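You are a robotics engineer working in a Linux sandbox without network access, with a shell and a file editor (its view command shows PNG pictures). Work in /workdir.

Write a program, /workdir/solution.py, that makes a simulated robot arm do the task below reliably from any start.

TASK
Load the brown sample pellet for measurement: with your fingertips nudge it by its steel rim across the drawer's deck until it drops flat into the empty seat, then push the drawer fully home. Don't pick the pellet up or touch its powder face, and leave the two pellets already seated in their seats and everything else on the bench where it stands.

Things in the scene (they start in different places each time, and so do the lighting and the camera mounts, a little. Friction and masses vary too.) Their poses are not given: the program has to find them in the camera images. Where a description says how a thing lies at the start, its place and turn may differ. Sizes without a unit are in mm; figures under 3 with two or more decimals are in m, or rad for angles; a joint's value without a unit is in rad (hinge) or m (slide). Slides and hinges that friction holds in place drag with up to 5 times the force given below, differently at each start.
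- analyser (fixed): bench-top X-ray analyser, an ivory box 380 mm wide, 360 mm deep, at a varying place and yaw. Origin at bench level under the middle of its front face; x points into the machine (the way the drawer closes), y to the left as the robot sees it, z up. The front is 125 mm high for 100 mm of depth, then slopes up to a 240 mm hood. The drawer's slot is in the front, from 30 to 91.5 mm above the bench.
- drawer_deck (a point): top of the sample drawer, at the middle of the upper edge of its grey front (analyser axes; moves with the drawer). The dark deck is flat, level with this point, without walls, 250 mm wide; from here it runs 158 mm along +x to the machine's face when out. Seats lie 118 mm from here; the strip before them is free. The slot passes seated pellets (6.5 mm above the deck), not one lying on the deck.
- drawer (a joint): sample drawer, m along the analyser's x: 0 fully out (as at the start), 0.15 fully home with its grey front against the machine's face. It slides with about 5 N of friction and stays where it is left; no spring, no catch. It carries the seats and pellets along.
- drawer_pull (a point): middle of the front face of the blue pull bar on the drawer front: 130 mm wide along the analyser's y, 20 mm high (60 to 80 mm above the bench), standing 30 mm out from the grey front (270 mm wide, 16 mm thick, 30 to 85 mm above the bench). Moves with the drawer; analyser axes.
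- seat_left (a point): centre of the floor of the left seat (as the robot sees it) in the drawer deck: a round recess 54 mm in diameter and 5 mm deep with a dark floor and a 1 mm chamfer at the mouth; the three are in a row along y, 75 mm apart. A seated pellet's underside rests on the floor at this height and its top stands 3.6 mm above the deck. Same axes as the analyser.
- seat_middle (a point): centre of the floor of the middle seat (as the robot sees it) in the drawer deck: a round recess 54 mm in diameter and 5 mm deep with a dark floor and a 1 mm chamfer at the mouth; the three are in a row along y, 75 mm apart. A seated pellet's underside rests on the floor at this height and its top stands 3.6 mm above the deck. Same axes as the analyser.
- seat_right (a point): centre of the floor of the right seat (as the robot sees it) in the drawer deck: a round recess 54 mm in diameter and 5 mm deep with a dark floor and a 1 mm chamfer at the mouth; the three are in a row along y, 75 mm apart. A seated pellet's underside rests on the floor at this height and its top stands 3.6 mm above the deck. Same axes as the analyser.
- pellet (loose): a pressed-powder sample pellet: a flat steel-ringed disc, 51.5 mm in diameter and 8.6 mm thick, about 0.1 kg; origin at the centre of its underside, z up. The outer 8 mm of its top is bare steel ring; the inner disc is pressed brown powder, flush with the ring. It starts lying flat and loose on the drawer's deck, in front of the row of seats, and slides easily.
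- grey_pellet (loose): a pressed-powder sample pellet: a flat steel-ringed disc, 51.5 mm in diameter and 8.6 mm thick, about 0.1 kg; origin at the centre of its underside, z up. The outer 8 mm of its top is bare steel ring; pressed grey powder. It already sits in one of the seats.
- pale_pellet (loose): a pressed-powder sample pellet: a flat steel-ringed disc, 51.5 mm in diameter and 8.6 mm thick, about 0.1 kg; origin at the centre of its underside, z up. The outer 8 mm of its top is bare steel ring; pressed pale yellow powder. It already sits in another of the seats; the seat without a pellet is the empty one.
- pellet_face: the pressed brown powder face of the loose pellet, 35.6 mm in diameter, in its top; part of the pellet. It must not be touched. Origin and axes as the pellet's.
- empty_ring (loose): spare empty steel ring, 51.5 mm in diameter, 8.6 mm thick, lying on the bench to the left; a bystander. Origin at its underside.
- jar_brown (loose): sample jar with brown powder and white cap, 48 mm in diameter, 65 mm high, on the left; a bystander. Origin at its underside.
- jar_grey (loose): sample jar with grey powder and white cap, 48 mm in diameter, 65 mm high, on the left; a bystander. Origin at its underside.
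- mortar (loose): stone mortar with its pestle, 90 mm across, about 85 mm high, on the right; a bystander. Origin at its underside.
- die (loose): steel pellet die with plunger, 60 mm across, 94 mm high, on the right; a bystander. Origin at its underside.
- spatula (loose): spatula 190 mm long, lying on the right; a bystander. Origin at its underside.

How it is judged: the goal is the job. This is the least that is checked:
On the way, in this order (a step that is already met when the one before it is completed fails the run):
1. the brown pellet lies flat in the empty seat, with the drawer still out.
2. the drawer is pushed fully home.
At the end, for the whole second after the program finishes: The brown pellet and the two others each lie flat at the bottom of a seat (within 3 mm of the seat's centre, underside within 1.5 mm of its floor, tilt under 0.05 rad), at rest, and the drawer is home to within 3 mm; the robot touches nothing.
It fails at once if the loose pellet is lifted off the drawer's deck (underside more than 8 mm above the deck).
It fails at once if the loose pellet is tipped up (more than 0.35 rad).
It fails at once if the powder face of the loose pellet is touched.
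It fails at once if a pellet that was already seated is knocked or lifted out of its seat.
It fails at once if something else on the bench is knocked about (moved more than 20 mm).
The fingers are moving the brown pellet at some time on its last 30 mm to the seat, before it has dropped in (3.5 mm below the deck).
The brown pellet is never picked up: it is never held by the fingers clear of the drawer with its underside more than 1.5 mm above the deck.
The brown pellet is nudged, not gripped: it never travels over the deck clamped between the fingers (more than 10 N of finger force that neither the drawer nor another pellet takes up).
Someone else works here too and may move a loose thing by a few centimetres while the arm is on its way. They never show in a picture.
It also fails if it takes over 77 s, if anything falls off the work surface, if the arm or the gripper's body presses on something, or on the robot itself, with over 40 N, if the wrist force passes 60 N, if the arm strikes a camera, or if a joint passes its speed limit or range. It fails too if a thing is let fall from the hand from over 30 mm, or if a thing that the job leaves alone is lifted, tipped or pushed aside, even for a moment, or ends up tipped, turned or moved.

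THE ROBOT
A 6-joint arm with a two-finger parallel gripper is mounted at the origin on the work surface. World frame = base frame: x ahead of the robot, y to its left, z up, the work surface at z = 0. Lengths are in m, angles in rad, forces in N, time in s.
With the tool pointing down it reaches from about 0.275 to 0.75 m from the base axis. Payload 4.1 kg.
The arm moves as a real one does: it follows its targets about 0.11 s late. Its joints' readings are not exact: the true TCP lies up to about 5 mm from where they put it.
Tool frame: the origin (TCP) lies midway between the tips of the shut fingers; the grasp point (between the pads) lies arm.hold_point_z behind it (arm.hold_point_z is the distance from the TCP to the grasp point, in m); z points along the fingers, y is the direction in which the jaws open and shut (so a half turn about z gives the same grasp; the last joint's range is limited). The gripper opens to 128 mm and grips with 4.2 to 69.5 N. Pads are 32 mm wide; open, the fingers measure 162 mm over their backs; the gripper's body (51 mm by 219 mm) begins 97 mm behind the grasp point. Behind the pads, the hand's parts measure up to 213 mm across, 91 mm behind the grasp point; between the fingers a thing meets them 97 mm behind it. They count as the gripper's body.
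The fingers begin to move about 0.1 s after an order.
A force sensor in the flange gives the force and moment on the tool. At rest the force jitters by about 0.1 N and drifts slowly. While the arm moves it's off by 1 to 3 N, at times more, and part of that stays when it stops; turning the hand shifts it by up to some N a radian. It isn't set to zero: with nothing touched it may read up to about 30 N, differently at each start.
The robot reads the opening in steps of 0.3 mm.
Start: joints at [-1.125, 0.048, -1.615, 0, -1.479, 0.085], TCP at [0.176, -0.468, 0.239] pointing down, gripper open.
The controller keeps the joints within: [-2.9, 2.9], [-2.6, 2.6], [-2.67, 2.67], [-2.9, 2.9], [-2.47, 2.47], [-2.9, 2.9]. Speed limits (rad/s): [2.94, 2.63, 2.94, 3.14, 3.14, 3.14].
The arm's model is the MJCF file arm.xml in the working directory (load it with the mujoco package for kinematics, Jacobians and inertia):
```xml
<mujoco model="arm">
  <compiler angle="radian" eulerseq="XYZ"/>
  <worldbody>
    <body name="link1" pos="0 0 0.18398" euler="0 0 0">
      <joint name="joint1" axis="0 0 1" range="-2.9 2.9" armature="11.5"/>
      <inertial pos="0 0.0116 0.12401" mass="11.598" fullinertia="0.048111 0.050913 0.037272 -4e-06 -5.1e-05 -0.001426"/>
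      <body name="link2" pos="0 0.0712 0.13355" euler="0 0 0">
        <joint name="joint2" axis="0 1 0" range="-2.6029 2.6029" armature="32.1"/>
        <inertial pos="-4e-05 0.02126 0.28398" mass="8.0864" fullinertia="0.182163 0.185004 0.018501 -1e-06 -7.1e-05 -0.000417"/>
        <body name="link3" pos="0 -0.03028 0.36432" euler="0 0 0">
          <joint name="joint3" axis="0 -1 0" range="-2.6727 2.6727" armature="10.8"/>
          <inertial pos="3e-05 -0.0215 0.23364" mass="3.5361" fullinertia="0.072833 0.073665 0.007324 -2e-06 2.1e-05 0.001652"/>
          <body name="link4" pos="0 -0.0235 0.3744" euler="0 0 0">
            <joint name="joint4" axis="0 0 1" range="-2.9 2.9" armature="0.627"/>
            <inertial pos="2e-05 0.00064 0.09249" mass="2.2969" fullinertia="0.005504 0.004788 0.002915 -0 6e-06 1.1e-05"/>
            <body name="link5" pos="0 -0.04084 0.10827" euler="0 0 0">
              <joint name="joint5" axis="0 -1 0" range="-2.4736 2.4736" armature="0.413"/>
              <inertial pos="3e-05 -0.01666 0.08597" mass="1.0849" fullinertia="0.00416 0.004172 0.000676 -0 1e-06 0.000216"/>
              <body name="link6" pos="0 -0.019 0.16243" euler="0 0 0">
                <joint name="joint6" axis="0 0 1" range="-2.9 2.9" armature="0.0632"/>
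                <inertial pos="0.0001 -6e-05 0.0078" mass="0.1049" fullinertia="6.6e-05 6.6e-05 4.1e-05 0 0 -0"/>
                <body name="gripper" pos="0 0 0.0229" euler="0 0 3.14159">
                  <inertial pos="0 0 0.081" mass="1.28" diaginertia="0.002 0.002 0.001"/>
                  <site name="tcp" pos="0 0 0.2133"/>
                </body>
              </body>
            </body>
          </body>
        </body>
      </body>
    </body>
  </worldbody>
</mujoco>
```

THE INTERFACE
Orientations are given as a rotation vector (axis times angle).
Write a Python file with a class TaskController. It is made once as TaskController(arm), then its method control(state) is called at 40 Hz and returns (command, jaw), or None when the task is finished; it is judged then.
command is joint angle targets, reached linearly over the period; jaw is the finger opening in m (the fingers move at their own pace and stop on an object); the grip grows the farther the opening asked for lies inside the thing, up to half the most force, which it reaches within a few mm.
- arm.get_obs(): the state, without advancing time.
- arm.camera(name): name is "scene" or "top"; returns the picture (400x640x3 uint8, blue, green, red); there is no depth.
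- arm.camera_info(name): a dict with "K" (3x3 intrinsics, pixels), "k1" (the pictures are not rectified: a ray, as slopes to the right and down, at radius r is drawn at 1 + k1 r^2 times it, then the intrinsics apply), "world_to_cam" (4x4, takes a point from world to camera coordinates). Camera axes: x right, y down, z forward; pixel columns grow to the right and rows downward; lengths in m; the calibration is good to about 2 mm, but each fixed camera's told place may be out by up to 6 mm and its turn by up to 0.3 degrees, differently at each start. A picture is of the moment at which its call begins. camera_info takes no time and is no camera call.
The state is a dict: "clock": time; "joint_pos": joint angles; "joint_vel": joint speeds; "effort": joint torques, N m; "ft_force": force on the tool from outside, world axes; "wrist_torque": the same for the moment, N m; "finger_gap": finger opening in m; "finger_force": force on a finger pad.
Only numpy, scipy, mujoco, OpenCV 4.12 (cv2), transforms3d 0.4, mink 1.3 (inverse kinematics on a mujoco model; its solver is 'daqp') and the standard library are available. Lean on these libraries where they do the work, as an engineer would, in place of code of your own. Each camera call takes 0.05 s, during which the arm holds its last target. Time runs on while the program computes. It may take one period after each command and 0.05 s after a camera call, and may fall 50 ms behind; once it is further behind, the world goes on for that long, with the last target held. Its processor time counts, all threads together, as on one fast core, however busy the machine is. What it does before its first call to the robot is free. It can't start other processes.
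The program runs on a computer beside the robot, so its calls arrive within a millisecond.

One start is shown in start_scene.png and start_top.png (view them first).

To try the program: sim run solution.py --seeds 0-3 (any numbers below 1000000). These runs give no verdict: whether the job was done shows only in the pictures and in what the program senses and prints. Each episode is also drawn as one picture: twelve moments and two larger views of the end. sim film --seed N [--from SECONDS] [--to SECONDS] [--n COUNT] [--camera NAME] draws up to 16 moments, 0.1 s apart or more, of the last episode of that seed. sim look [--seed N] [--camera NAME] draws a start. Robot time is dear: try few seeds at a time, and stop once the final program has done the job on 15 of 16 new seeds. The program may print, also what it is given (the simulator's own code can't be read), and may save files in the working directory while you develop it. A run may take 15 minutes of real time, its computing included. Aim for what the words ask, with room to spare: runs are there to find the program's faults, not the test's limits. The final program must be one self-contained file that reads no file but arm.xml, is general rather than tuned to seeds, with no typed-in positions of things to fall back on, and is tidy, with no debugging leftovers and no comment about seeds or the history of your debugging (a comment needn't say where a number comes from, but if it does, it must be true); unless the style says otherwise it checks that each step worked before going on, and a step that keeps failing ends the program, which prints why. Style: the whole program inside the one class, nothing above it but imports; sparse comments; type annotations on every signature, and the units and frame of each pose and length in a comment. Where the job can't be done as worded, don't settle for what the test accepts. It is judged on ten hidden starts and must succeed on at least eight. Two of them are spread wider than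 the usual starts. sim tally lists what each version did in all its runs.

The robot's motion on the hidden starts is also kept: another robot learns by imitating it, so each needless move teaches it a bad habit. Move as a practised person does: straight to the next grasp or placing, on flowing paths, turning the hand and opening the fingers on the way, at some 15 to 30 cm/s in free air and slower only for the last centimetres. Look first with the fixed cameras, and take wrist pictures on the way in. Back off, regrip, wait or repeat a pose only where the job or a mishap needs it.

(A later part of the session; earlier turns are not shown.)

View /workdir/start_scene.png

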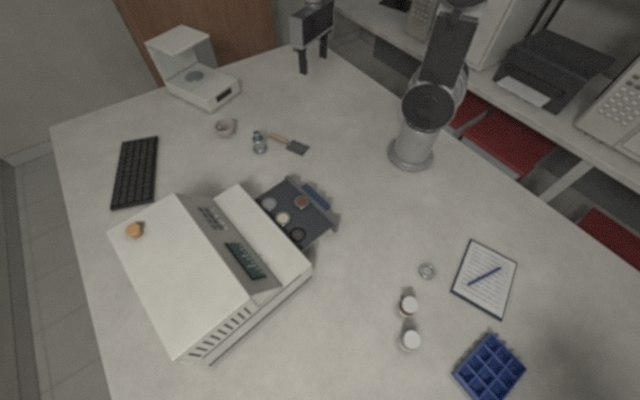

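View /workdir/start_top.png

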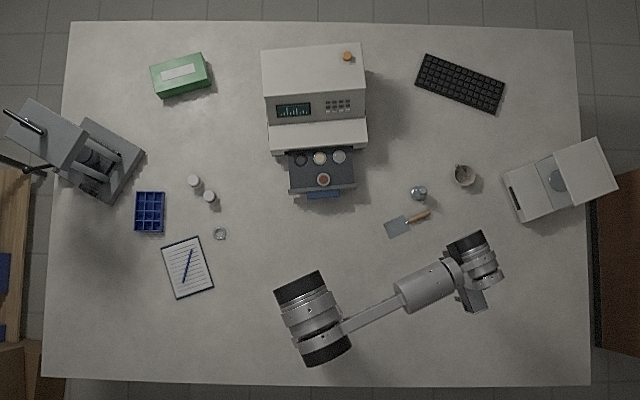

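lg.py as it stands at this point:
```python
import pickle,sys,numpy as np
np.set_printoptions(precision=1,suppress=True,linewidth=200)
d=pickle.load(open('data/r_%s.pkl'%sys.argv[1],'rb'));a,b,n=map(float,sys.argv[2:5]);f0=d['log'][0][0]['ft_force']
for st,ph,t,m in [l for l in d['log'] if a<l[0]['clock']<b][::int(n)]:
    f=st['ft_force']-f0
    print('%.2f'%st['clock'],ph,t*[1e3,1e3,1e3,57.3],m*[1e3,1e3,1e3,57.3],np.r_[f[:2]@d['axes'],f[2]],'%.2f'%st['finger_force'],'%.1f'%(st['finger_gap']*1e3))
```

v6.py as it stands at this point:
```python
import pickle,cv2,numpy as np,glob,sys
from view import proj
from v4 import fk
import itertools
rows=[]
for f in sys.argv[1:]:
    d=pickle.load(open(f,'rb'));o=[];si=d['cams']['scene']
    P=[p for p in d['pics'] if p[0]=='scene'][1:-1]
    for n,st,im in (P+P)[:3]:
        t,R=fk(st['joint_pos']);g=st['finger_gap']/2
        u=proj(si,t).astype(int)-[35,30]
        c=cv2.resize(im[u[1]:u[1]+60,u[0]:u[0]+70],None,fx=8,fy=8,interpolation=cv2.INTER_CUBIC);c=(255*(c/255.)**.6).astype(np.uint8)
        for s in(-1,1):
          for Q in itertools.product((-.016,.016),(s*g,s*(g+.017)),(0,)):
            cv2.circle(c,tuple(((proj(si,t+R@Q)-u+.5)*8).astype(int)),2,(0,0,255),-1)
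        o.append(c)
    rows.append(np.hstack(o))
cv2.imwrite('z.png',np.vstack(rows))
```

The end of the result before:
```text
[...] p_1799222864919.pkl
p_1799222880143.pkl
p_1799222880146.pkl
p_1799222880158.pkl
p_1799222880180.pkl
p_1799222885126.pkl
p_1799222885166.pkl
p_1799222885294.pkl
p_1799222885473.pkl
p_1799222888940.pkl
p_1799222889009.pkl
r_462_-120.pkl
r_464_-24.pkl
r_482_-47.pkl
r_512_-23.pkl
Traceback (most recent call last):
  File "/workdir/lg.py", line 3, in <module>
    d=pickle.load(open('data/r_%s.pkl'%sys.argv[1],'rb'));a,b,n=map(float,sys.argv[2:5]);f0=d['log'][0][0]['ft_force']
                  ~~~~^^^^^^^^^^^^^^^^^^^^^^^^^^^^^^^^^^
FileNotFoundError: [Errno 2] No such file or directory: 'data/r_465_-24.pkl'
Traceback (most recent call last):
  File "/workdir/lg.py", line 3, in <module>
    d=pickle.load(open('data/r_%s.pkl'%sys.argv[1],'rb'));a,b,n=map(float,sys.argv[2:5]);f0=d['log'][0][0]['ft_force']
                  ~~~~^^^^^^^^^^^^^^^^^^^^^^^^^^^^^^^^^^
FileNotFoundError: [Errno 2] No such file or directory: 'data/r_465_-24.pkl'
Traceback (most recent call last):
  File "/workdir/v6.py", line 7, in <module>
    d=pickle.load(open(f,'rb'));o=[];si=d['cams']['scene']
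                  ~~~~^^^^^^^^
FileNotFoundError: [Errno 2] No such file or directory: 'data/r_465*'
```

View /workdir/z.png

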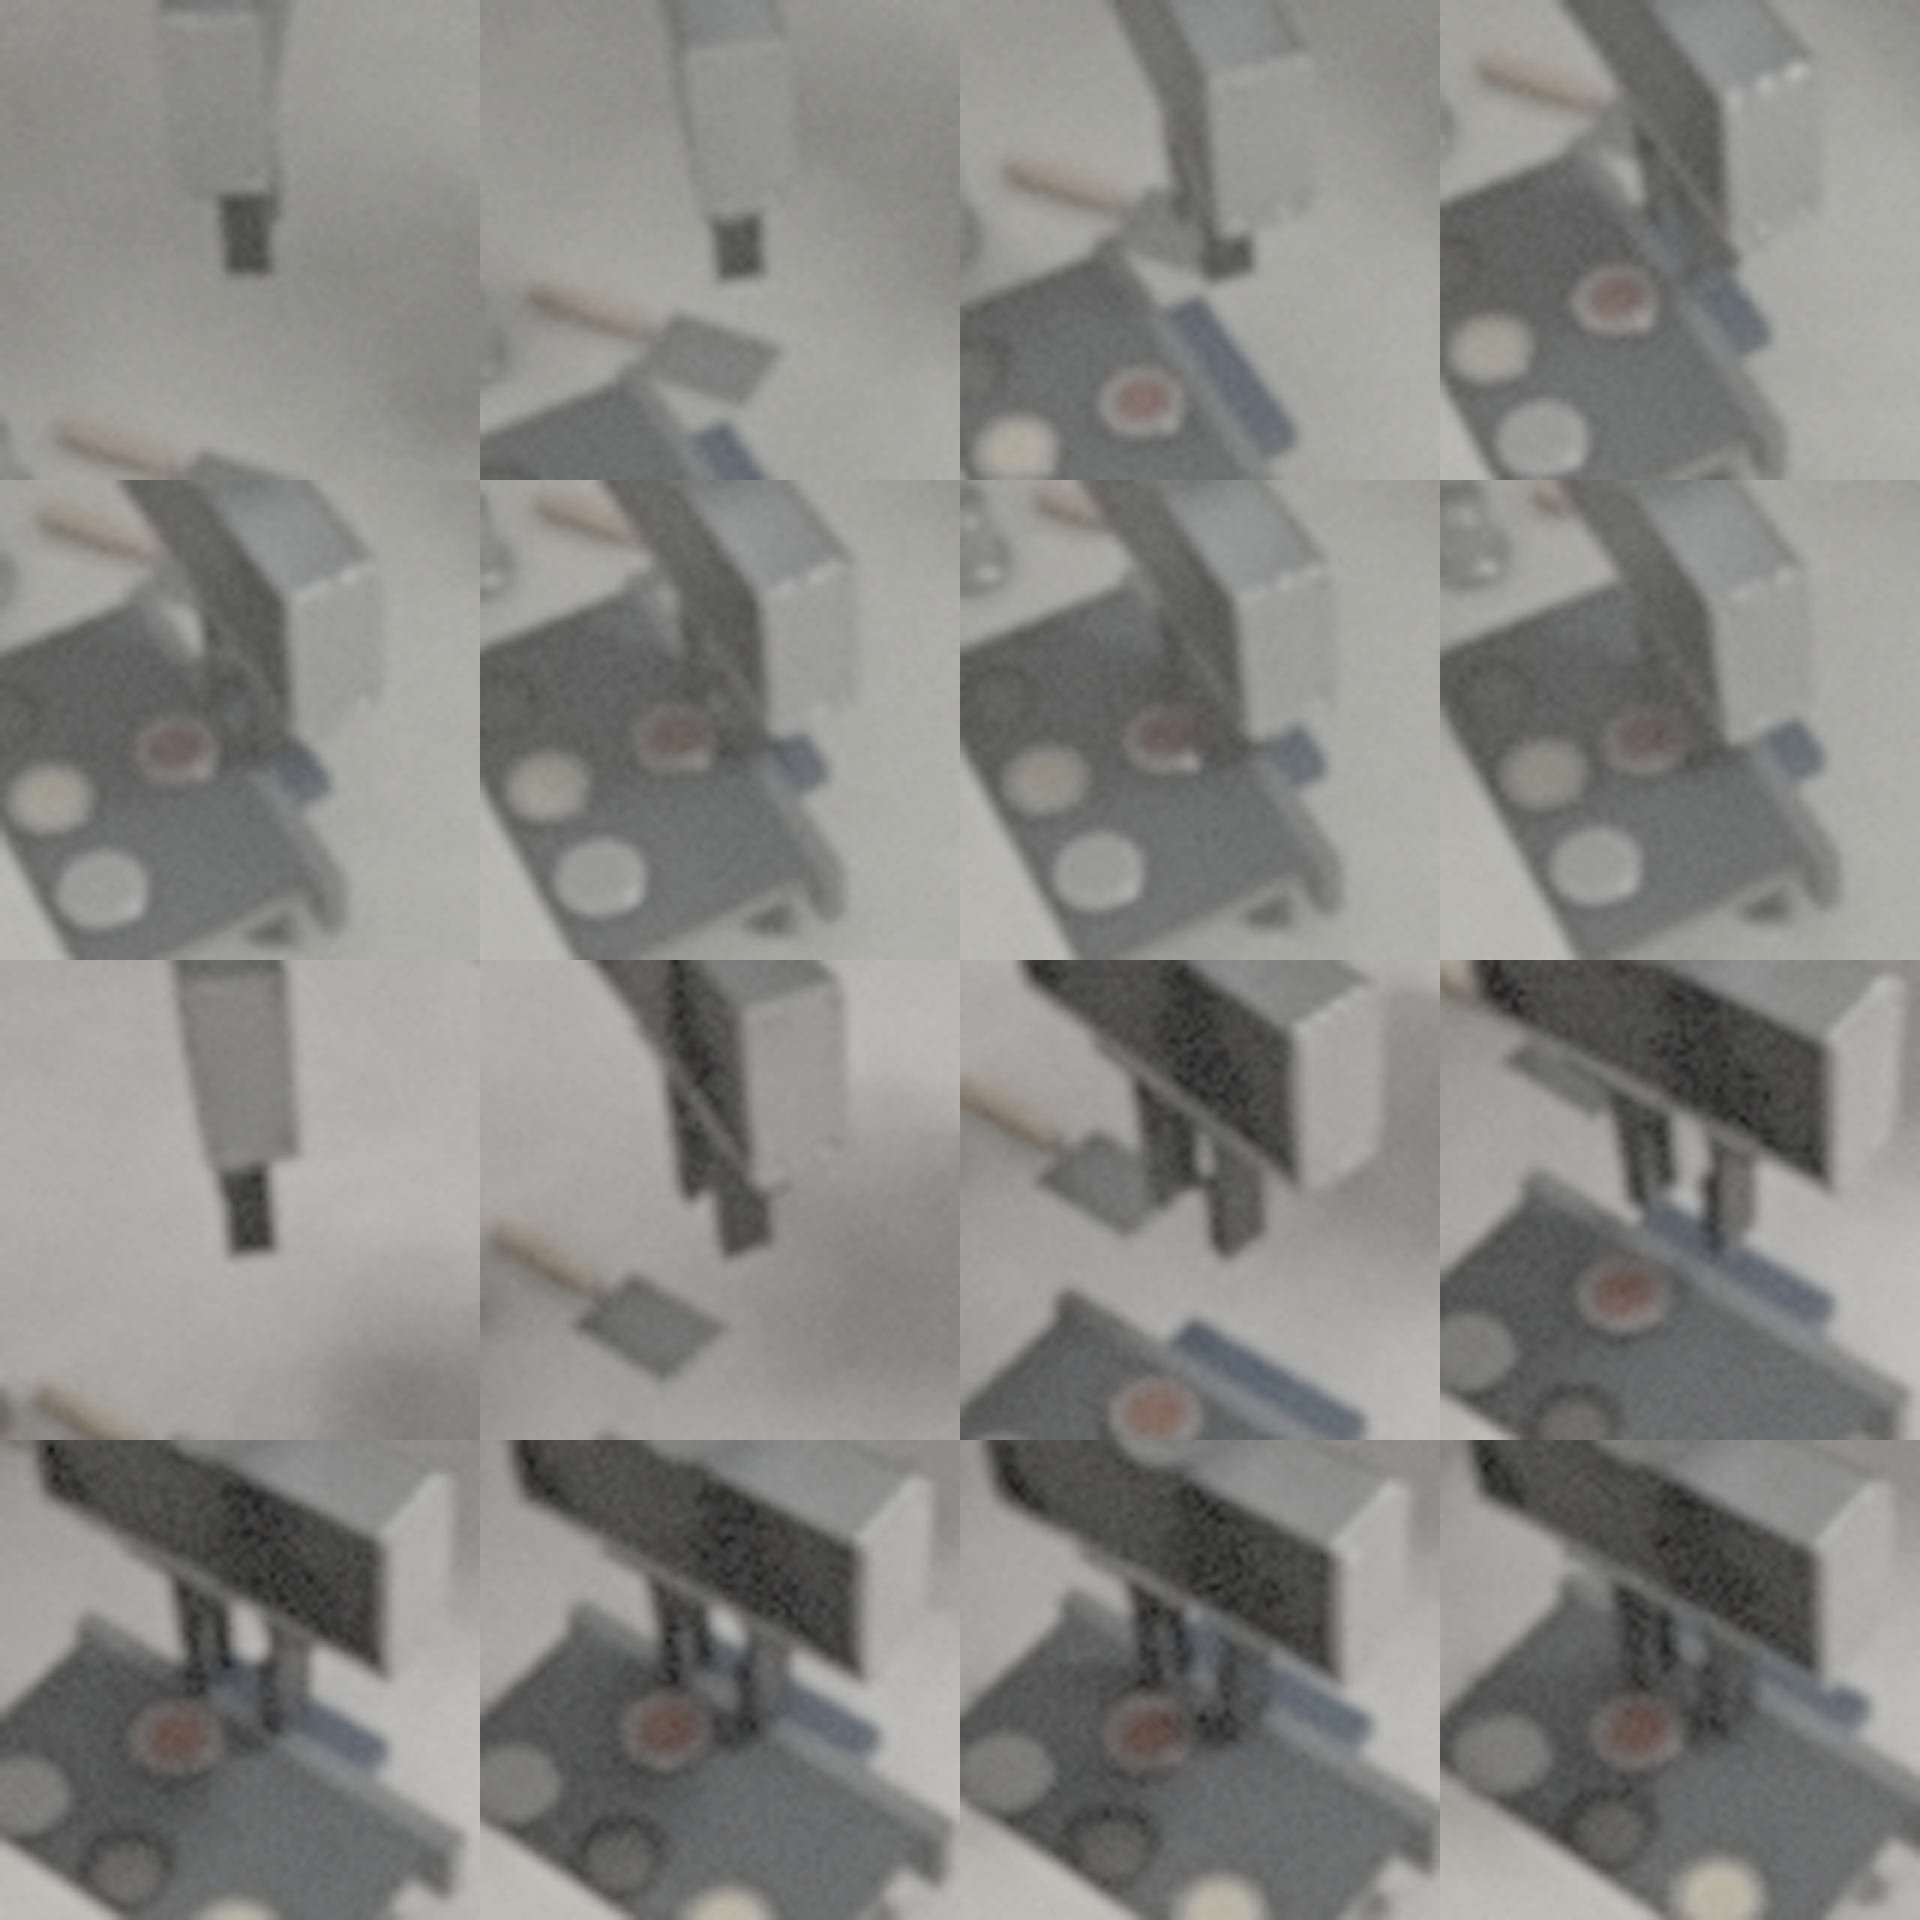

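```bash
cd /workdir; python lg.py 464_-24 3.8 8 2;python lg.py 464_-24 9 13 3; python lg.py 482_-47 4.4 8 2; python v6.py data/r_462* data/r_464* data/r_512* data/r_482*
```

View /workdir/z.png

```text
3.81 touch [  1.  -53.7  86.1  33. ] [  1.  -53.7  85.   33. ] [-3.5 11.1 17.6] 9.14 35.8
3.86 touch [  1.  -53.7  87.2  33. ] [  1.  -53.7  85.   33. ] [-0.7  9.6  6. ] 3.29 35.8
3.91 touch [  1.  -53.7  88.   33. ] [  1.  -53.7  85.1  33. ] [ 0.7  6.6 -0.4] 0.00 36.1
3.96 slide [  1.2 -53.6  88.5  33. ] [  0.6 -53.6  85.4  33. ] [ 0.6  6.8 -1. ] 0.00 36.1
4.01 slide [  1.8 -53.3  89.   33.1] [  0.2 -53.5  86.1  33. ] [ 0.3  7.1 -0.9] 0.00 36.1
4.06 slide [  2.6 -52.9  89.3  33.2] [  0.4 -53.5  87.   33. ] [ 1.1  6.8 -0.4] 0.00 36.1
4.11 slide [  3.7 -52.3  89.5  33.3] [  1.  -53.6  88.   33. ] [ 1.6  6.6 -0.8] 0.00 36.1
4.16 slide [  4.9 -51.6  89.7  33.3] [  1.9 -53.5  88.9  33.1] [ 0.8  6.2 -0. ] 0.00 36.1
4.21 slide [  6.2 -50.8  89.8  33.4] [  3.2 -53.1  89.8  33.1] [ 0.9  5.4 -0.5] 0.00 36.1
4.26 slide [  7.6 -49.9  89.8  33.4] [  4.6 -52.5  90.4  33.3] [0.7 5.2 0.2] 0.00 36.1
4.31 slide [  8.9 -48.9  89.8  33.4] [  6.  -51.7  90.6  33.4] [ 1.4  5.9 -0.2] 0.00 36.1
4.36 slide [ 10.2 -47.8  89.8  33.2] [  7.4 -50.7  90.5  33.4] [1.  6.3 0.1] 0.00 36.1
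4.41 slide [ 11.2 -46.7  89.8  33. ] [  8.7 -49.6  90.2  33.4] [0.4 6.3 0.7] 0.00 36.1
4.46 slide [ 12.1 -45.5  89.8  32.6] [  9.8 -48.4  89.9  33.3] [0.7 5.6 0.2] 0.00 36.1
4.51 slide [ 13.  -44.1  89.8  32.2] [ 10.8 -47.2  89.6  33.1] [1.  5.8 0.1] 0.08 36.1
4.56 slide [ 14.  -42.6  89.8  31.7] [ 11.7 -46.   89.4  32.8] [1.3 5.9 0.4] 0.11 36.1
4.61 slide [ 15.3 -40.9  89.8  31.1] [ 12.5 -44.7  89.3  32.4] [1.  5.4 1. ] 0.13 36.1
4.66 slide [ 16.7 -39.   89.8  30.4] [ 13.4 -43.3  89.4  31.9] [ 1.1  5.1 -0.2] 0.11 36.1
4.71 slide [ 18.3 -36.9  89.8  29.6] [ 14.4 -41.7  89.6  31.3] [ 1.4  4.5 -0.9] 0.09 36.1
4.76 slide [ 20.  -34.6  89.8  28.7] [ 15.8 -39.9  89.8  30.7] [1.1 5.  0.3] 0.08 36.1
4.81 slide [ 21.9 -32.2  89.8  27.6] [ 17.3 -37.9  90.   29.9] [0.9 5.8 0.5] 0.12 36.1
4.86 slide [ 23.9 -29.6  89.8  26.4] [ 19.  -35.8  90.1  29. ] [1.4 5.7 0.2] 0.12 36.1
4.91 slide [ 26.1 -27.   89.8  25. ] [ 20.8 -33.4  90.1  28. ] [ 0.3  5.3 -0.5] 0.13 36.1
4.96 slide [ 28.3 -24.5  89.8  23.6] [ 22.8 -31.   90.1  26.9] [-0.4  4.5 -0.4] 0.13 36.1
5.01 slide [ 30.5 -22.   89.8  22.1] [ 24.9 -28.4  90.1  25.6] [0.5 5.6 0.5] 0.13 36.1
5.06 slide [ 32.8 -19.6  89.8  20.5] [ 27.1 -25.7  90.   24.3] [-0.4  5.9 -0. ] 0.14 36.1
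5.11 slide [ 35.1 -17.2  89.8  18.8] [ 29.3 -23.2  90.   22.8] [1.3 5.7 0.6] 0.14 36.1
5.16 slide [ 37.4 -14.9  89.8  17. ] [ 31.6 -20.7  90.   21.3] [0.5 4.4 0.8] 0.14 36.1
5.21 slide [ 39.7 -12.7  89.8  15.1] [ 33.8 -18.3  90.   19.6] [ 1.8  5.6 -0. ] 0.14 36.1
5.26 slide [ 42.2 -10.6  89.8  13.1] [ 36.1 -15.9  89.9  17.9] [ 1.3  6.3 -1.8] 0.14 36.1
5.31 slide [44.5 -8.6 89.8 11.1] [ 38.5 -13.6  89.9  16. ] [0.8 5.6 0.1] 0.13 36.1
5.36 slide [46.7 -6.9 89.8  9.3] [ 40.8 -11.5  89.9  14.1] [ 1.1  3.8 -0. ] 0.13 36.1
5.41 slide [48.8 -5.4 89.8  7.5] [43.2 -9.4 89.9 12.2] [ 0.5  4.4 -1. ] 0.13 36.1
5.46 slide [50.7 -4.  89.8  5.9] [45.5 -7.5 89.9 10.3] [ 1.7  4.9 -0. ] 0.13 36.1
5.51 slide [52.4 -2.9 89.8  4.4] [47.7 -5.9 89.9  8.5] [1.7 4.9 0.4] 0.13 36.1
5.56 slide [54.  -1.9 89.8  3. ] [49.8 -4.4 89.9  6.8] [3.  4.4 0.7] 0.13 36.1
5.61 slide [55.4 -1.1 89.8  1.8] [51.6 -3.2 89.8  5.3] [ 1.5  5.5 -0.3] 0.14 36.1
5.66 slide [56.7 -0.5 89.8  0.8] [53.3 -2.1 89.8  3.8] [2.  4.7 0. ] 0.14 36.1
5.71 slide [59.   0.7 89.8 -1.1] [54.8 -1.2 89.8  2.6] [ 1.2  4.2 -1.3] 0.14 36.1
5.81 slide [60.2  1.2 89.8 -1.9] [57.4  0.2 89.8  0.4] [ 1.2  4.  -0.3] 0.13 36.1
5.86 slide [61.4  1.5 89.8 -2.4] [58.4  0.7 89.8 -0.5] [1.5 3.8 0.2] 0.14 36.1
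5.91 slide [62.6  1.6 89.8 -2.6] [59.4  1.2 89.8 -1.4] [ 1.1  5.6 -0.3] 0.13 36.1
5.96 slide [63.9  1.6 89.8 -2.6] [60.6  1.6 89.8 -2. ] [ 0.7  4.5 -0.5] 0.13 36.1
6.01 slide [65.2  1.4 89.8 -2.3] [61.9  1.8 89.9 -2.3] [1.1 4.4 0. ] 0.12 36.1
6.06 slide [66.5  1.1 89.8 -1.8] [63.2  1.8 90.  -2.4] [2.2 3.9 0.3] 0.11 36.1
6.11 slide [67.7  0.8 89.8 -1.3] [64.6  1.7 90.  -2.3] [ 1.6  5.2 -0.3] 0.11 36.1
6.16 slide [68.9  0.5 89.8 -0.8] [65.9  1.5 89.9 -2. ] [ 1.9  4.6 -0.6] 0.11 36.1
6.21 slide [70.1  0.3 89.8 -0.4] [67.3  1.3 89.9 -1.5] [1.2 4.9 0.5] 0.12 36.1
6.26 slide [71.1  0.1 89.8 -0.1] [68.5  1.1 89.8 -1. ] [1.5 5.3 0.6] 0.13 36.1
6.31 slide [72.2  0.  89.8 -0. ] [69.7  0.9 89.7 -0.6] [ 1.5  4.6 -0.2] 0.15 36.1
6.36 slide [73.2 -0.  89.8  0. ] [70.8  0.6 89.7 -0.3] [ 1.3  4.9 -0.2] 0.15 36.1
6.41 slide [74.2 -0.  89.8  0. ] [71.8  0.4 89.7 -0.1] [1.4 4.9 0.8] 0.16 36.1
6.46 slide [75.2 -0.  89.8  0. ] [72.8  0.3 89.7 -0. ] [ 1.5  4.7 -0.1] 0.16 36.1
6.51 slide [76.2  0.  89.8 -0. ] [73.7  0.1 89.7 -0. ] [2.4 4.  0.1] 0.15 36.1
6.56 slide [77.3  0.  89.8 -0. ] [74.6 -0.  89.8 -0. ] [2.3 5.  0. ] 0.14 36.1
6.61 slide [78.3 -0.  89.8  0. ] [75.6 -0.2 89.8 -0. ] [ 1.9  4.7 -0.4] 0.14 36.1
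6.66 slide [79.3 -0.  89.8  0. ] [76.6 -0.3 89.9 -0. ] [1.6 4.6 0.1] 0.14 36.1
6.71 slide [80.3 -0.  89.8  0. ] [77.7 -0.5 89.9 -0. ] [0.6 4.1 1. ] 0.14 36.1
6.76 slide [81.3  0.  89.8 -0. ] [78.7 -0.5 89.9 -0. ] [1.6 4.2 0.5] 0.14 36.1
6.81 slide [82.2  0.  89.8 -0. ] [79.8 -0.5 89.9 -0. ] [ 2.2  4.9 -0.1] 0.16 36.1
6.86 slide [83.  -0.  89.8  0. ] [80.8 -0.5 89.8 -0. ] [ 2.4  5.3 -0.2] 0.08 36.1
6.91 slide [83.7 -0.  89.8  0. ] [81.8 -0.4 89.8 -0. ] [ 1.6  4.5 -0.5] 0.08 36.1
6.96 slide [84.3  0.  89.8  0. ] [82.6 -0.3 89.7 -0. ] [1.9 5.1 0.3] 0.07 36.1
7.01 slide [84.8  0.  89.8  0. ] [83.4 -0.2 89.7 -0. ] [2.2 4.1 0.1] 0.04 36.1
7.06 slide [85.2 -0.  89.8  0. ] [84.  -0.1 89.7  0. ] [ 2.4  4.  -0.3] 0.04 36.1
7.11 slide [85.4  0.  89.8  0. ] [84.6 -0.1 89.7  0. ] [1.8 4.7 0.1] 0.08 36.1
7.16 slide [85.5 -0.  89.8  0. ] [85.  -0.1 89.7  0. ] [ 1.5  4.4 -0.5] 0.13 36.1
7.21 slide [85.6  0.  89.8  0. ] [85.2 -0.  89.7  0. ] [ 1.2  3.7 -0.3] 0.23 36.1
7.26 slide [85.6  0.  89.8  0. ] [85.4 -0.  89.7  0. ] [ 1.2  3.7 -0.4] 0.28 36.1
7.31 back [85.6  0.  89.9  0. ] [85.4 -0.  89.7  0. ] [1.2 3.9 0.1] 0.30 36.1
7.36 back [85.4 -0.  90.4  0. ] [85.4 -0.  89.7 -0. ] [0.9 3.6 0. ] 0.30 36.1
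7.41 back [84.9 -0.  91.5  0. ] [85.4 -0.  89.8 -0. ] [1.1 3.5 0. ] 0.27 36.1
7.46 back [84.   0.  93.3  0. ] [85.1  0.  89.8 -0. ] [ 1.3  3.8 -0.1] 0.18 36.1
7.51 back [82.3  0.  95.5  0. ] [84.7  0.1 90.2 -0. ] [1.3 4.1 0.1] 0.02 36.1
7.56 back [80.   0.  97.9 -0. ] [84.2  0.2 91.4 -0. ] [ 1.8  4.1 -0.5] 0.00 36.1
7.61 back [ 77.   -0.  100.5   0. ] [83.2  0.3 93.3 -0. ] [ 2.3  4.7 -1.3] 0.00 36.1
7.66 back [ 73.6  -0.  103.    0. ] [81.6  0.5 95.8  0. ] [1.8 3.6 0. ] 0.00 36.1
7.71 back [ 69.9   0.  105.5   0. ] [79.2  0.6 98.6  0.1] [3.  4.4 0.1] 0.00 36.1
7.76 back [ 65.5  -0.  107.9   0. ] [ 76.    0.5 101.5   0.1] [2.6 3.1 1.7] 0.00 36.1
7.81 back [ 59.8  -0.  110.2   0. ] [ 72.2   0.5 104.5   0. ] [2.1 5.1 1. ] 0.00 36.1
7.86 back [ 52.5   0.  112.2  -0. ] [ 68.    0.3 107.3   0. ] [ 2.1  4.6 -0.4] 0.00 36.1
7.91 back [ 43.5   0.  113.9   0. ] [ 63.1   0.2 109.8   0. ] [2.2 4.2 0.7] 0.00 36.1
7.96 back [ 33.1  -0.  115.3   0. ] [ 57.    0.1 111.9   0. ] [4.4 5.  1. ] 0.00 36.1
9.01 shut [-66.9   0.   67.7  -0. ] [-74.   -0.1  73.7  -0. ] [ 1.5  4.2 -0.9] 0.00 36.1
9.08 shut [-62.8   0.   65.3   0. ] [-70.7  -0.2  69.5  -0. ] [ 2.1  3.5 -0.2] 0.00 36.1
9.16 shut [-59.1  -0.   64.2   0. ] [-66.4  -0.2  66.1  -0. ] [1.9 4.2 0.7] 0.00 36.1
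9.23 shut [-56.   0.  64.   0.] [-62.1  -0.1  63.9  -0. ] [2.7 4.7 0.1] 0.00 36.1
9.31 shut [-52.8  -0.   64.    0. ] [-58.3  -0.1  62.9   0. ] [ 2.3  5.2 -0.5] 0.00 36.1
9.38 shut [-48.3   0.   64.    0. ] [-55.   -0.   63.2   0. ] [ 0.7  4.4 -0.5] 0.00 36.1
9.46 shut [-41.9  -0.   64.    0. ] [-51.7  -0.   63.9  -0. ] [-11.3   2.2  -4.3] 6.52 36.1
9.53 shut [-33.5  -0.   64.   -0. ] [-49.5   0.1  64.   -0.1] [-12.8   0.6   0.5] 6.58 36.1
9.61 shut [-23.5  -0.   64.    0. ] [-43.2   0.   64.   -0.1] [-12.4   1.2  -1.6] 6.55 36.1
9.68 shut [-13.  -0.  64.   0.] [-34.3  -0.   64.   -0.1] [-11.1   0.6  -1.1] 6.59 36.1
9.76 shut [-2.5 -0.  64.   0. ] [-23.8  -0.1  64.   -0.1] [-11.9   1.7   3.5] 6.61 36.1
9.83 shut [ 8.  0. 64.  0.] [-12.6  -0.1  64.   -0.1] [-10.8   2.1   6. ] 6.50 36.1
9.91 shut [18.5  0.  64.  -0. ] [-2.1 -0.2 63.9 -0.1] [-15.9   1.1  10.3] 8.96 36.1
9.98 shut [29.  0. 64. -0.] [ 8.9 -0.3 64.  -0.1] [-10.    4.4   4.8] 6.24 36.1
10.06 shut [39.5  0.  64.   0. ] [19.4 -0.3 64.  -0.1] [-9.8  1.8  6.9] 6.40 36.1
10.13 shut [50.  0. 64. -0.] [29.8 -0.3 64.  -0.1] [-9.9  0.7  6.2] 6.41 36.1
10.21 shut [60.3 -0.  64.   0. ] [40.3 -0.4 64.  -0.1] [-10.9   0.1   6.5] 6.43 36.1
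10.28 shut [69.7  0.  64.   0. ] [50.8 -0.4 64.  -0.1] [-9.8 -0.2  6.3] 6.40 36.1
10.36 shut [77.4 -0.  64.   0. ] [61.1 -0.5 64.  -0.1] [-9.4  1.   7.5] 6.31 36.1
10.43 shut [83.4 -0.  64.   0. ] [70.5 -0.5 64.  -0.1] [-9.9  2.2 10.3] 6.17 36.1
10.51 shut [87.5  0.  64.   0. ] [78.2 -0.6 63.9 -0.1] [-8.8  1.1  9.9] 6.05 36.1
10.58 shut [90. -0. 64.  0.] [83.9 -0.6 63.9 -0.1] [-9.   2.4 10.3] 5.96 36.1
10.66 shut [91.3 -0.  64.   0. ] [87.6 -0.6 63.9 -0.1] [-9.9  1.4 10.3] 5.93 36.1
10.73 shut [92. -0. 64.  0.] [89.5 -0.6 64.  -0.1] [-9.6  0.9  8.7] 5.93 36.1
10.81 shut [92.6 -0.  64.   0. ] [90.2 -0.6 64.  -0.1] [-9.9  0.6  7.2] 5.96 36.1
10.88 shut [93.2 -0.  64.  -0. ] [90.4 -0.6 64.  -0.1] [-9.4  0.   5.6] 6.01 36.1
10.96 shut [93.8 -0.  64.  -0. ] [90.7 -0.6 64.  -0.1] [-9.7  0.5  4.5] 6.04 36.1
11.03 shut [94.4 -0.  64.   0. ] [91.1 -0.6 64.  -0.1] [-9.8  0.5  4.2] 6.04 36.1
11.11 shut [95. -0. 64. -0.] [91.7 -0.6 64.  -0.1] [-9.8  0.7  4. ] 6.03 36.1
11.18 shut [95.6  0.  64.   0. ] [92.4 -0.6 64.  -0.1] [-9.9  0.5  4.3] 6.02 36.1
11.26 shut [96.2 -0.  64.   0. ] [93.  -0.6 64.  -0.1] [-9.9  0.2  4.3] 6.02 36.1
11.33 shut [96.8 -0.  64.   0. ] [93.6 -0.6 64.  -0.1] [-10.1   0.5   4.2] 6.02 36.1
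11.41 shut [97.4 -0.  64.   0. ] [94.2 -0.6 64.  -0.1] [-9.7  0.1  3.8] 6.02 36.1
11.48 shut [98. -0. 64.  0.] [94.8 -0.6 64.  -0.1] [-9.9 -0.1  4.3] 6.02 36.1
11.56 shut [98.6 -0.  64.   0. ] [95.4 -0.6 64.  -0.1] [-9.9  0.1  4.3] 6.02 36.1
11.63 shut [99.2 -0.  64.   0. ] [96.  -0.6 64.  -0.1] [-10.3   0.2   4.1] 6.02 36.1
11.71 shut [99.8 -0.  64.  -0. ] [96.6 -0.6 64.  -0.1] [-10.2  -0.3   3.8] 6.02 36.1
11.78 shut [100.4  -0.   64.    0. ] [97.2 -0.6 64.  -0.1] [-10.1   0.1   3.5] 6.02 36.1
11.86 shut [101.   0.  64.  -0.] [97.8 -0.6 64.  -0.1] [-10.6  -0.1   4.3] 6.02 36.1
11.93 shut [101.6  -0.   64.    0. ] [98.3 -0.6 64.  -0.1] [-12.4  -0.5   6.3] 7.01 36.1
12.01 shut [102.2  -0.   64.    0. ] [98.3 -0.6 64.  -0.1] [-14.3  -0.4   8. ] 8.18 36.1
12.08 shut [102.8  -0.   64.    0. ] [98.3 -0.6 64.  -0.1] [-16.9  -0.1  10.1] 9.47 36.1
12.16 shut [97.9 -0.6 64.  -0.1] [98.3 -0.6 64.  -0.2] [-18.8   1.   13.2] 10.58 36.1
12.23 shut [95.5 -0.6 64.  -0.1] [98.2 -0.7 64.  -0.2] [-8.1  4.4 11.8] 4.88 36.1
12.31 shut [90.6 -0.6 64.  -0.1] [98.1 -0.6 64.1 -0.1] [2.7 4.3 0.5] 0.00 36.1
12.38 shut [83.6 -0.6 64.  -0.1] [95.6 -0.2 64.1 -0.1] [ 3.   4.2 -0.5] 0.00 36.1
12.46 shut [75.6 -0.6 64.  -0.1] [89.9 -0.2 63.9 -0.1] [3. 5. 1.] 0.00 36.1
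12.53 shut [68.1 -0.6 64.  -0.1] [81.7 -0.2 63.5 -0.1] [2.2 4.2 0.6] 0.00 36.1
12.61 shut [62.4 -0.6 64.  -0.1] [72.7 -0.2 63.6 -0.1] [2.  5.  0.3] 0.00 36.1
12.68 shut [59.2 -0.6 64.  -0.1] [65.1 -0.3 64.2 -0.1] [1.3 4.3 0.8] 0.00 36.1
12.76 shut [58.3 -0.6 64.  -0.1] [60.3 -0.4 65.1 -0.1] [0.3 4.5 1.3] 0.00 36.1
12.83 shut [58.3 -0.6 64.  -0.1] [58.5 -0.5 65.7 -0.2] [ 2.   4.3 -0. ] 0.00 36.1
12.91 shut [58.3 -0.6 64.  -0.1] [58.7 -0.7 65.6 -0.1] [ 2.8  4.3 -0.2] 0.00 36.1
4.41 slide [ 24.9 -13.1  89.8 -43. ] [ 22.3 -10.2  90.6 -43. ] [-0.9  0.2 -0.6] 0.00 36.1
4.46 slide [ 26.  -14.3  89.8 -42.9] [ 23.7 -11.2  90.8 -43. ] [-1.6  0.   0. ] 0.00 36.1
4.51 slide [ 26.9 -15.6  89.8 -42.7] [ 25.  -12.3  90.6 -43. ] [-0.9  0.4 -0.4] 0.00 36.1
4.56 slide [ 27.5 -17.   89.8 -42.5] [ 26.  -13.6  90.1 -42.9] [-0.8  0.5 -1. ] 0.00 36.1
4.61 slide [ 28.1 -18.5  89.8 -42.1] [ 26.8 -14.9  89.7 -42.8] [-0.4  0.5 -0.2] 0.07 36.1
4.66 slide [ 28.8 -20.3  89.8 -41.7] [ 27.3 -16.3  89.3 -42.6] [-0.8  0.8 -0.4] 0.09 36.1
4.71 slide [ 29.6 -22.3  89.8 -41.2] [ 27.7 -17.8  89.1 -42.2] [-0.6  1.  -0.7] 0.09 36.1
4.76 slide [ 30.6 -24.5  89.8 -40.6] [ 28.1 -19.5  89.1 -41.8] [-1.3  1.1 -1.4] 0.08 36.1
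4.81 slide [ 31.7 -26.9  89.8 -39.8] [ 28.8 -21.3  89.3 -41.4] [-1.   1.3 -1.3] 0.06 36.1
4.86 slide [ 32.9 -29.6  89.8 -39. ] [ 29.7 -23.5  89.7 -40.8] [-0.9  1.  -1.4] 0.07 36.1
4.91 slide [ 34.2 -32.4  89.8 -38. ] [ 30.9 -25.8  90.  -40.1] [-1.4  1.5 -1.7] 0.06 36.1
4.96 slide [ 35.6 -35.5  89.8 -36.8] [ 32.3 -28.4  90.2 -39.3] [-1.2  0.6 -1.4] 0.06 36.1
5.01 slide [ 37.  -38.5  89.8 -35.5] [ 33.6 -31.1  90.3 -38.4] [-0.2  0.2 -0.7] 0.11 36.1
5.06 slide [ 38.4 -41.5  89.8 -34. ] [ 34.9 -34.1  90.3 -37.3] [-0.   0.1 -0.4] 0.11 36.1
5.11 slide [ 39.9 -44.5  89.8 -32.4] [ 36.3 -37.1  90.2 -36.1] [-0.6 -1.  -0.7] 0.13 36.1
5.16 slide [ 41.3 -47.5  89.8 -30.6] [ 37.8 -40.2  90.1 -34.7] [-0.5 -0.1 -0.8] 0.15 36.1
5.21 slide [ 42.7 -50.3  89.8 -28.6] [ 39.2 -43.2  90.  -33.1] [-1.8 -0.4 -0.8] 0.16 36.1
5.26 slide [ 44.1 -53.2  89.8 -26.4] [ 40.6 -46.2  90.  -31.4] [-0.  -0.9 -0.3] 0.16 36.1
5.31 slide [ 45.5 -55.9  89.8 -24. ] [ 42.  -49.2  89.9 -29.5] [-0.  -0.2 -0.7] 0.16 36.1
5.36 slide [ 46.9 -58.6  89.8 -21.4] [ 43.4 -52.   89.9 -27.4] [-0.2  0.5  0.2] 0.15 36.1
5.41 slide [ 48.3 -61.2  89.8 -18.7] [ 44.8 -54.8  89.9 -25.1] [-1.   0.1  0. ] 0.15 36.1
5.46 slide [ 49.6 -63.6  89.8 -15.9] [ 46.2 -57.5  89.9 -22.7] [-1.1  0.7 -0. ] 0.15 36.1
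5.51 slide [ 50.9 -65.8  89.8 -13.3] [ 47.6 -60.2  89.9 -20.1] [-1.4  0.3 -2. ] 0.15 36.1
5.56 slide [ 52.1 -67.7  89.8 -10.8] [ 49.  -62.7  89.9 -17.4] [ 0.1 -0.2 -1. ] 0.15 36.1
5.61 slide [ 53.2 -69.4  89.8  -8.5] [ 50.3 -65.   89.9 -14.8] [-0.7 -0.4 -0.4] 0.15 36.1
5.66 slide [ 54.3 -70.9  89.8  -6.3] [ 51.6 -67.2  89.9 -12.2] [-1.7  0.2  0.2] 0.15 36.1
5.71 slide [ 55.3 -72.2  89.8  -4.4] [ 52.7 -69.   89.8  -9.8] [-1.7  1.5  1.4] 0.15 36.1
5.76 slide [ 56.1 -73.3  89.8  -2.7] [ 53.8 -70.6  89.8  -7.6] [-1.1  0.2  0.2] 0.14 36.1
5.81 slide [ 56.9 -74.3  89.8  -1.2] [ 54.8 -72.1  89.8  -5.6] [-1.5  0.1 -0.3] 0.14 36.1
5.86 slide [ 59.3 -69.5  89.8   1.5] [ 56.6 -66.8  89.8  -3.8] [-1.9 -0.3 -1. ] 0.14 36.1
5.96 slide [ 60.2 -70.4  89.8   2.6] [ 58.3 -68.8  89.8  -0.7] [-0.8 -0.2 -0.6] 0.12 36.1
6.01 slide [ 61.1 -71.2  89.8   3.4] [ 59.  -69.5  89.8   0.7] [-2.7  0.5 -1.2] 0.10 36.1
6.06 slide [ 62.2 -72.   89.8   3.7] [ 59.6 -70.3  89.8   1.9] [-2.5 -0.2  0.2] 0.11 36.1
6.11 slide [ 63.4 -72.7  89.8   3.6] [ 60.5 -71.1  89.9   2.7] [-1.6  0.2  0. ] 0.10 36.1
6.16 slide [ 64.7 -73.3  89.8   3.2] [ 61.5 -71.9  90.    3.3] [-1.8 -0.5 -0.4] 0.12 36.1
6.21 slide [ 66.  -73.8  89.8   2.6] [ 62.7 -72.6  90.    3.4] [-2.  -0.8 -0.3] 0.11 36.1
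6.26 slide [ 67.4 -74.3  89.8   1.9] [ 64.  -73.3  90.    3.3] [-1.7  0.9 -0.3] 0.11 36.1
6.31 slide [ 68.7 -74.6  89.8   1.2] [ 65.4 -73.8  90.    2.8] [-2.   0.7 -0.6] 0.11 36.1
6.36 slide [ 69.9 -74.8  89.8   0.6] [ 66.8 -74.3  89.9   2.2] [-1.6  0.9 -1.4] 0.11 36.1
6.41 slide [ 71.1 -74.9  89.8   0.2] [ 68.2 -74.6  89.8   1.5] [-0.9  0.8 -0.8] 0.12 36.1
6.46 slide [ 72.2 -75.   89.8   0. ] [ 69.5 -74.9  89.7   0.9] [-1.2 -0.2 -0.1] 0.13 36.1
6.51 slide [ 73.2 -75.   89.8   0. ] [ 70.6 -75.1  89.6   0.5] [-1.9 -0.1  0.2] 0.14 36.1
6.56 slide [ 74.2 -75.   89.8   0. ] [ 71.7 -75.2  89.6   0.2] [-2.   0.3  0.2] 0.15 36.1
6.61 slide [ 75.2 -75.   89.8   0. ] [ 72.6 -75.4  89.6   0.1] [-1.3  0.6  0.4] 0.15 36.1
6.66 slide [ 76.2 -75.   89.8  -0. ] [ 73.5 -75.5  89.7  -0. ] [-1.9  0.9 -0.1] 0.15 36.1
6.71 slide [ 77.3 -75.   89.8  -0. ] [ 74.5 -75.6  89.8  -0. ] [-2.   0.4 -0.4] 0.15 36.1
6.76 slide [ 78.3 -75.   89.8   0. ] [ 75.5 -75.6  89.8  -0. ] [-1.4  0.5 -0. ] 0.20 36.1
6.81 slide [ 79.3 -75.   89.8   0. ] [ 76.6 -75.5  89.9  -0. ] [-2.   0.2 -0.4] 0.14 36.1
6.86 slide [ 80.3 -75.   89.8   0. ] [ 77.7 -75.4  90.   -0. ] [-2.1  0.4 -1.2] 0.05 36.1
6.91 slide [ 81.3 -75.   89.8  -0. ] [ 78.9 -75.3  90.   -0. ] [-1.4 -0.1 -0.7] 0.01 36.1
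6.96 slide [ 82.2 -75.   89.8   0. ] [ 79.9 -75.2  89.9  -0. ] [-1.9  0.3 -0.8] 0.01 36.1
7.01 slide [ 83.  -75.   89.8   0. ] [ 80.9 -75.2  89.9  -0. ] [-1.4 -0.5 -0.8] 0.01 36.1
7.06 slide [ 83.7 -75.   89.8   0. ] [ 81.8 -75.1  89.8  -0. ] [-1.3 -0.7 -0.4] 0.03 36.1
7.11 slide [ 84.3 -75.   89.8   0. ] [ 82.6 -75.1  89.7   0. ] [-1.4 -0.6 -0.7] 0.00 36.1
7.16 slide [ 84.8 -75.   89.8   0. ] [ 83.4 -75.1  89.7   0. ] [-1.5 -0.5 -0.8] 0.00 36.1
7.21 slide [ 85.2 -75.   89.8   0. ] [ 84.  -75.1  89.7   0. ] [-1.   0.1 -0.6] 0.00 36.1
7.26 slide [ 85.4 -75.   89.8   0. ] [ 84.6 -75.1  89.7   0. ] [-1.1 -0.5 -1. ] 0.00 36.1
7.31 slide [ 85.5 -75.   89.8   0. ] [ 85.  -75.1  89.7   0. ] [-1.7 -0.7 -1.3] 0.00 36.1
7.36 slide [ 85.6 -75.   89.8   0. ] [ 85.3 -75.1  89.7   0. ] [-1.8 -0.3 -1.3] 0.00 36.1
7.41 slide [ 85.6 -75.   89.8   0. ] [ 85.5 -75.   89.8   0. ] [-1.6 -0.1 -1.2] 0.00 36.1
7.46 back [ 85.6 -75.   89.9  -0. ] [ 85.5 -75.   89.8  -0. ] [-2.1 -0.3 -1.1] 0.00 36.1
7.51 back [ 85.4 -75.   90.4   0. ] [ 85.5 -75.   89.8  -0. ] [-1.9 -0.4 -1.4] 0.00 36.1
7.56 back [ 84.9 -75.   91.5   0. ] [ 85.5 -75.   89.8  -0. ] [-1.6 -0.4 -1.1] 0.00 36.1
7.61 back [ 84.  -75.   93.3   0. ] [ 85.2 -74.9  89.8  -0. ] [-1.6 -0.4 -0.9] 0.00 36.1
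7.66 back [ 82.3 -75.   95.5   0. ] [ 84.8 -74.9  90.2  -0. ] [-1.5 -0.4 -1.2] 0.00 36.1
7.71 back [ 80.  -75.   97.9   0. ] [ 84.2 -74.8  91.4  -0. ] [-1.2 -0.2 -1. ] 0.00 36.1
7.76 back [ 77.  -75.  100.5  -0. ] [ 83.2 -74.6  93.2  -0. ] [-1.5 -0.1 -1.3] 0.00 36.1
7.81 back [ 73.6 -75.  103.    0. ] [ 81.5 -74.4  95.6   0. ] [-1.2 -1.7 -0.9] 0.00 36.1
7.86 back [ 70.  -74.9 105.5  -0. ] [ 79.1 -74.4  98.4   0. ] [-1.4 -1.1 -0.8] 0.00 36.1
7.91 back [ 65.7 -74.3 107.9  -0. ] [ 75.9 -74.4 101.4   0. ] [-1.6 -0.4 -0.4] 0.00 36.1
7.96 back [ 60.5 -72.8 110.2   0. ] [ 72.1 -74.5 104.4   0. ] [-1.5 -0.1 -0.3] 0.00 36.1
```

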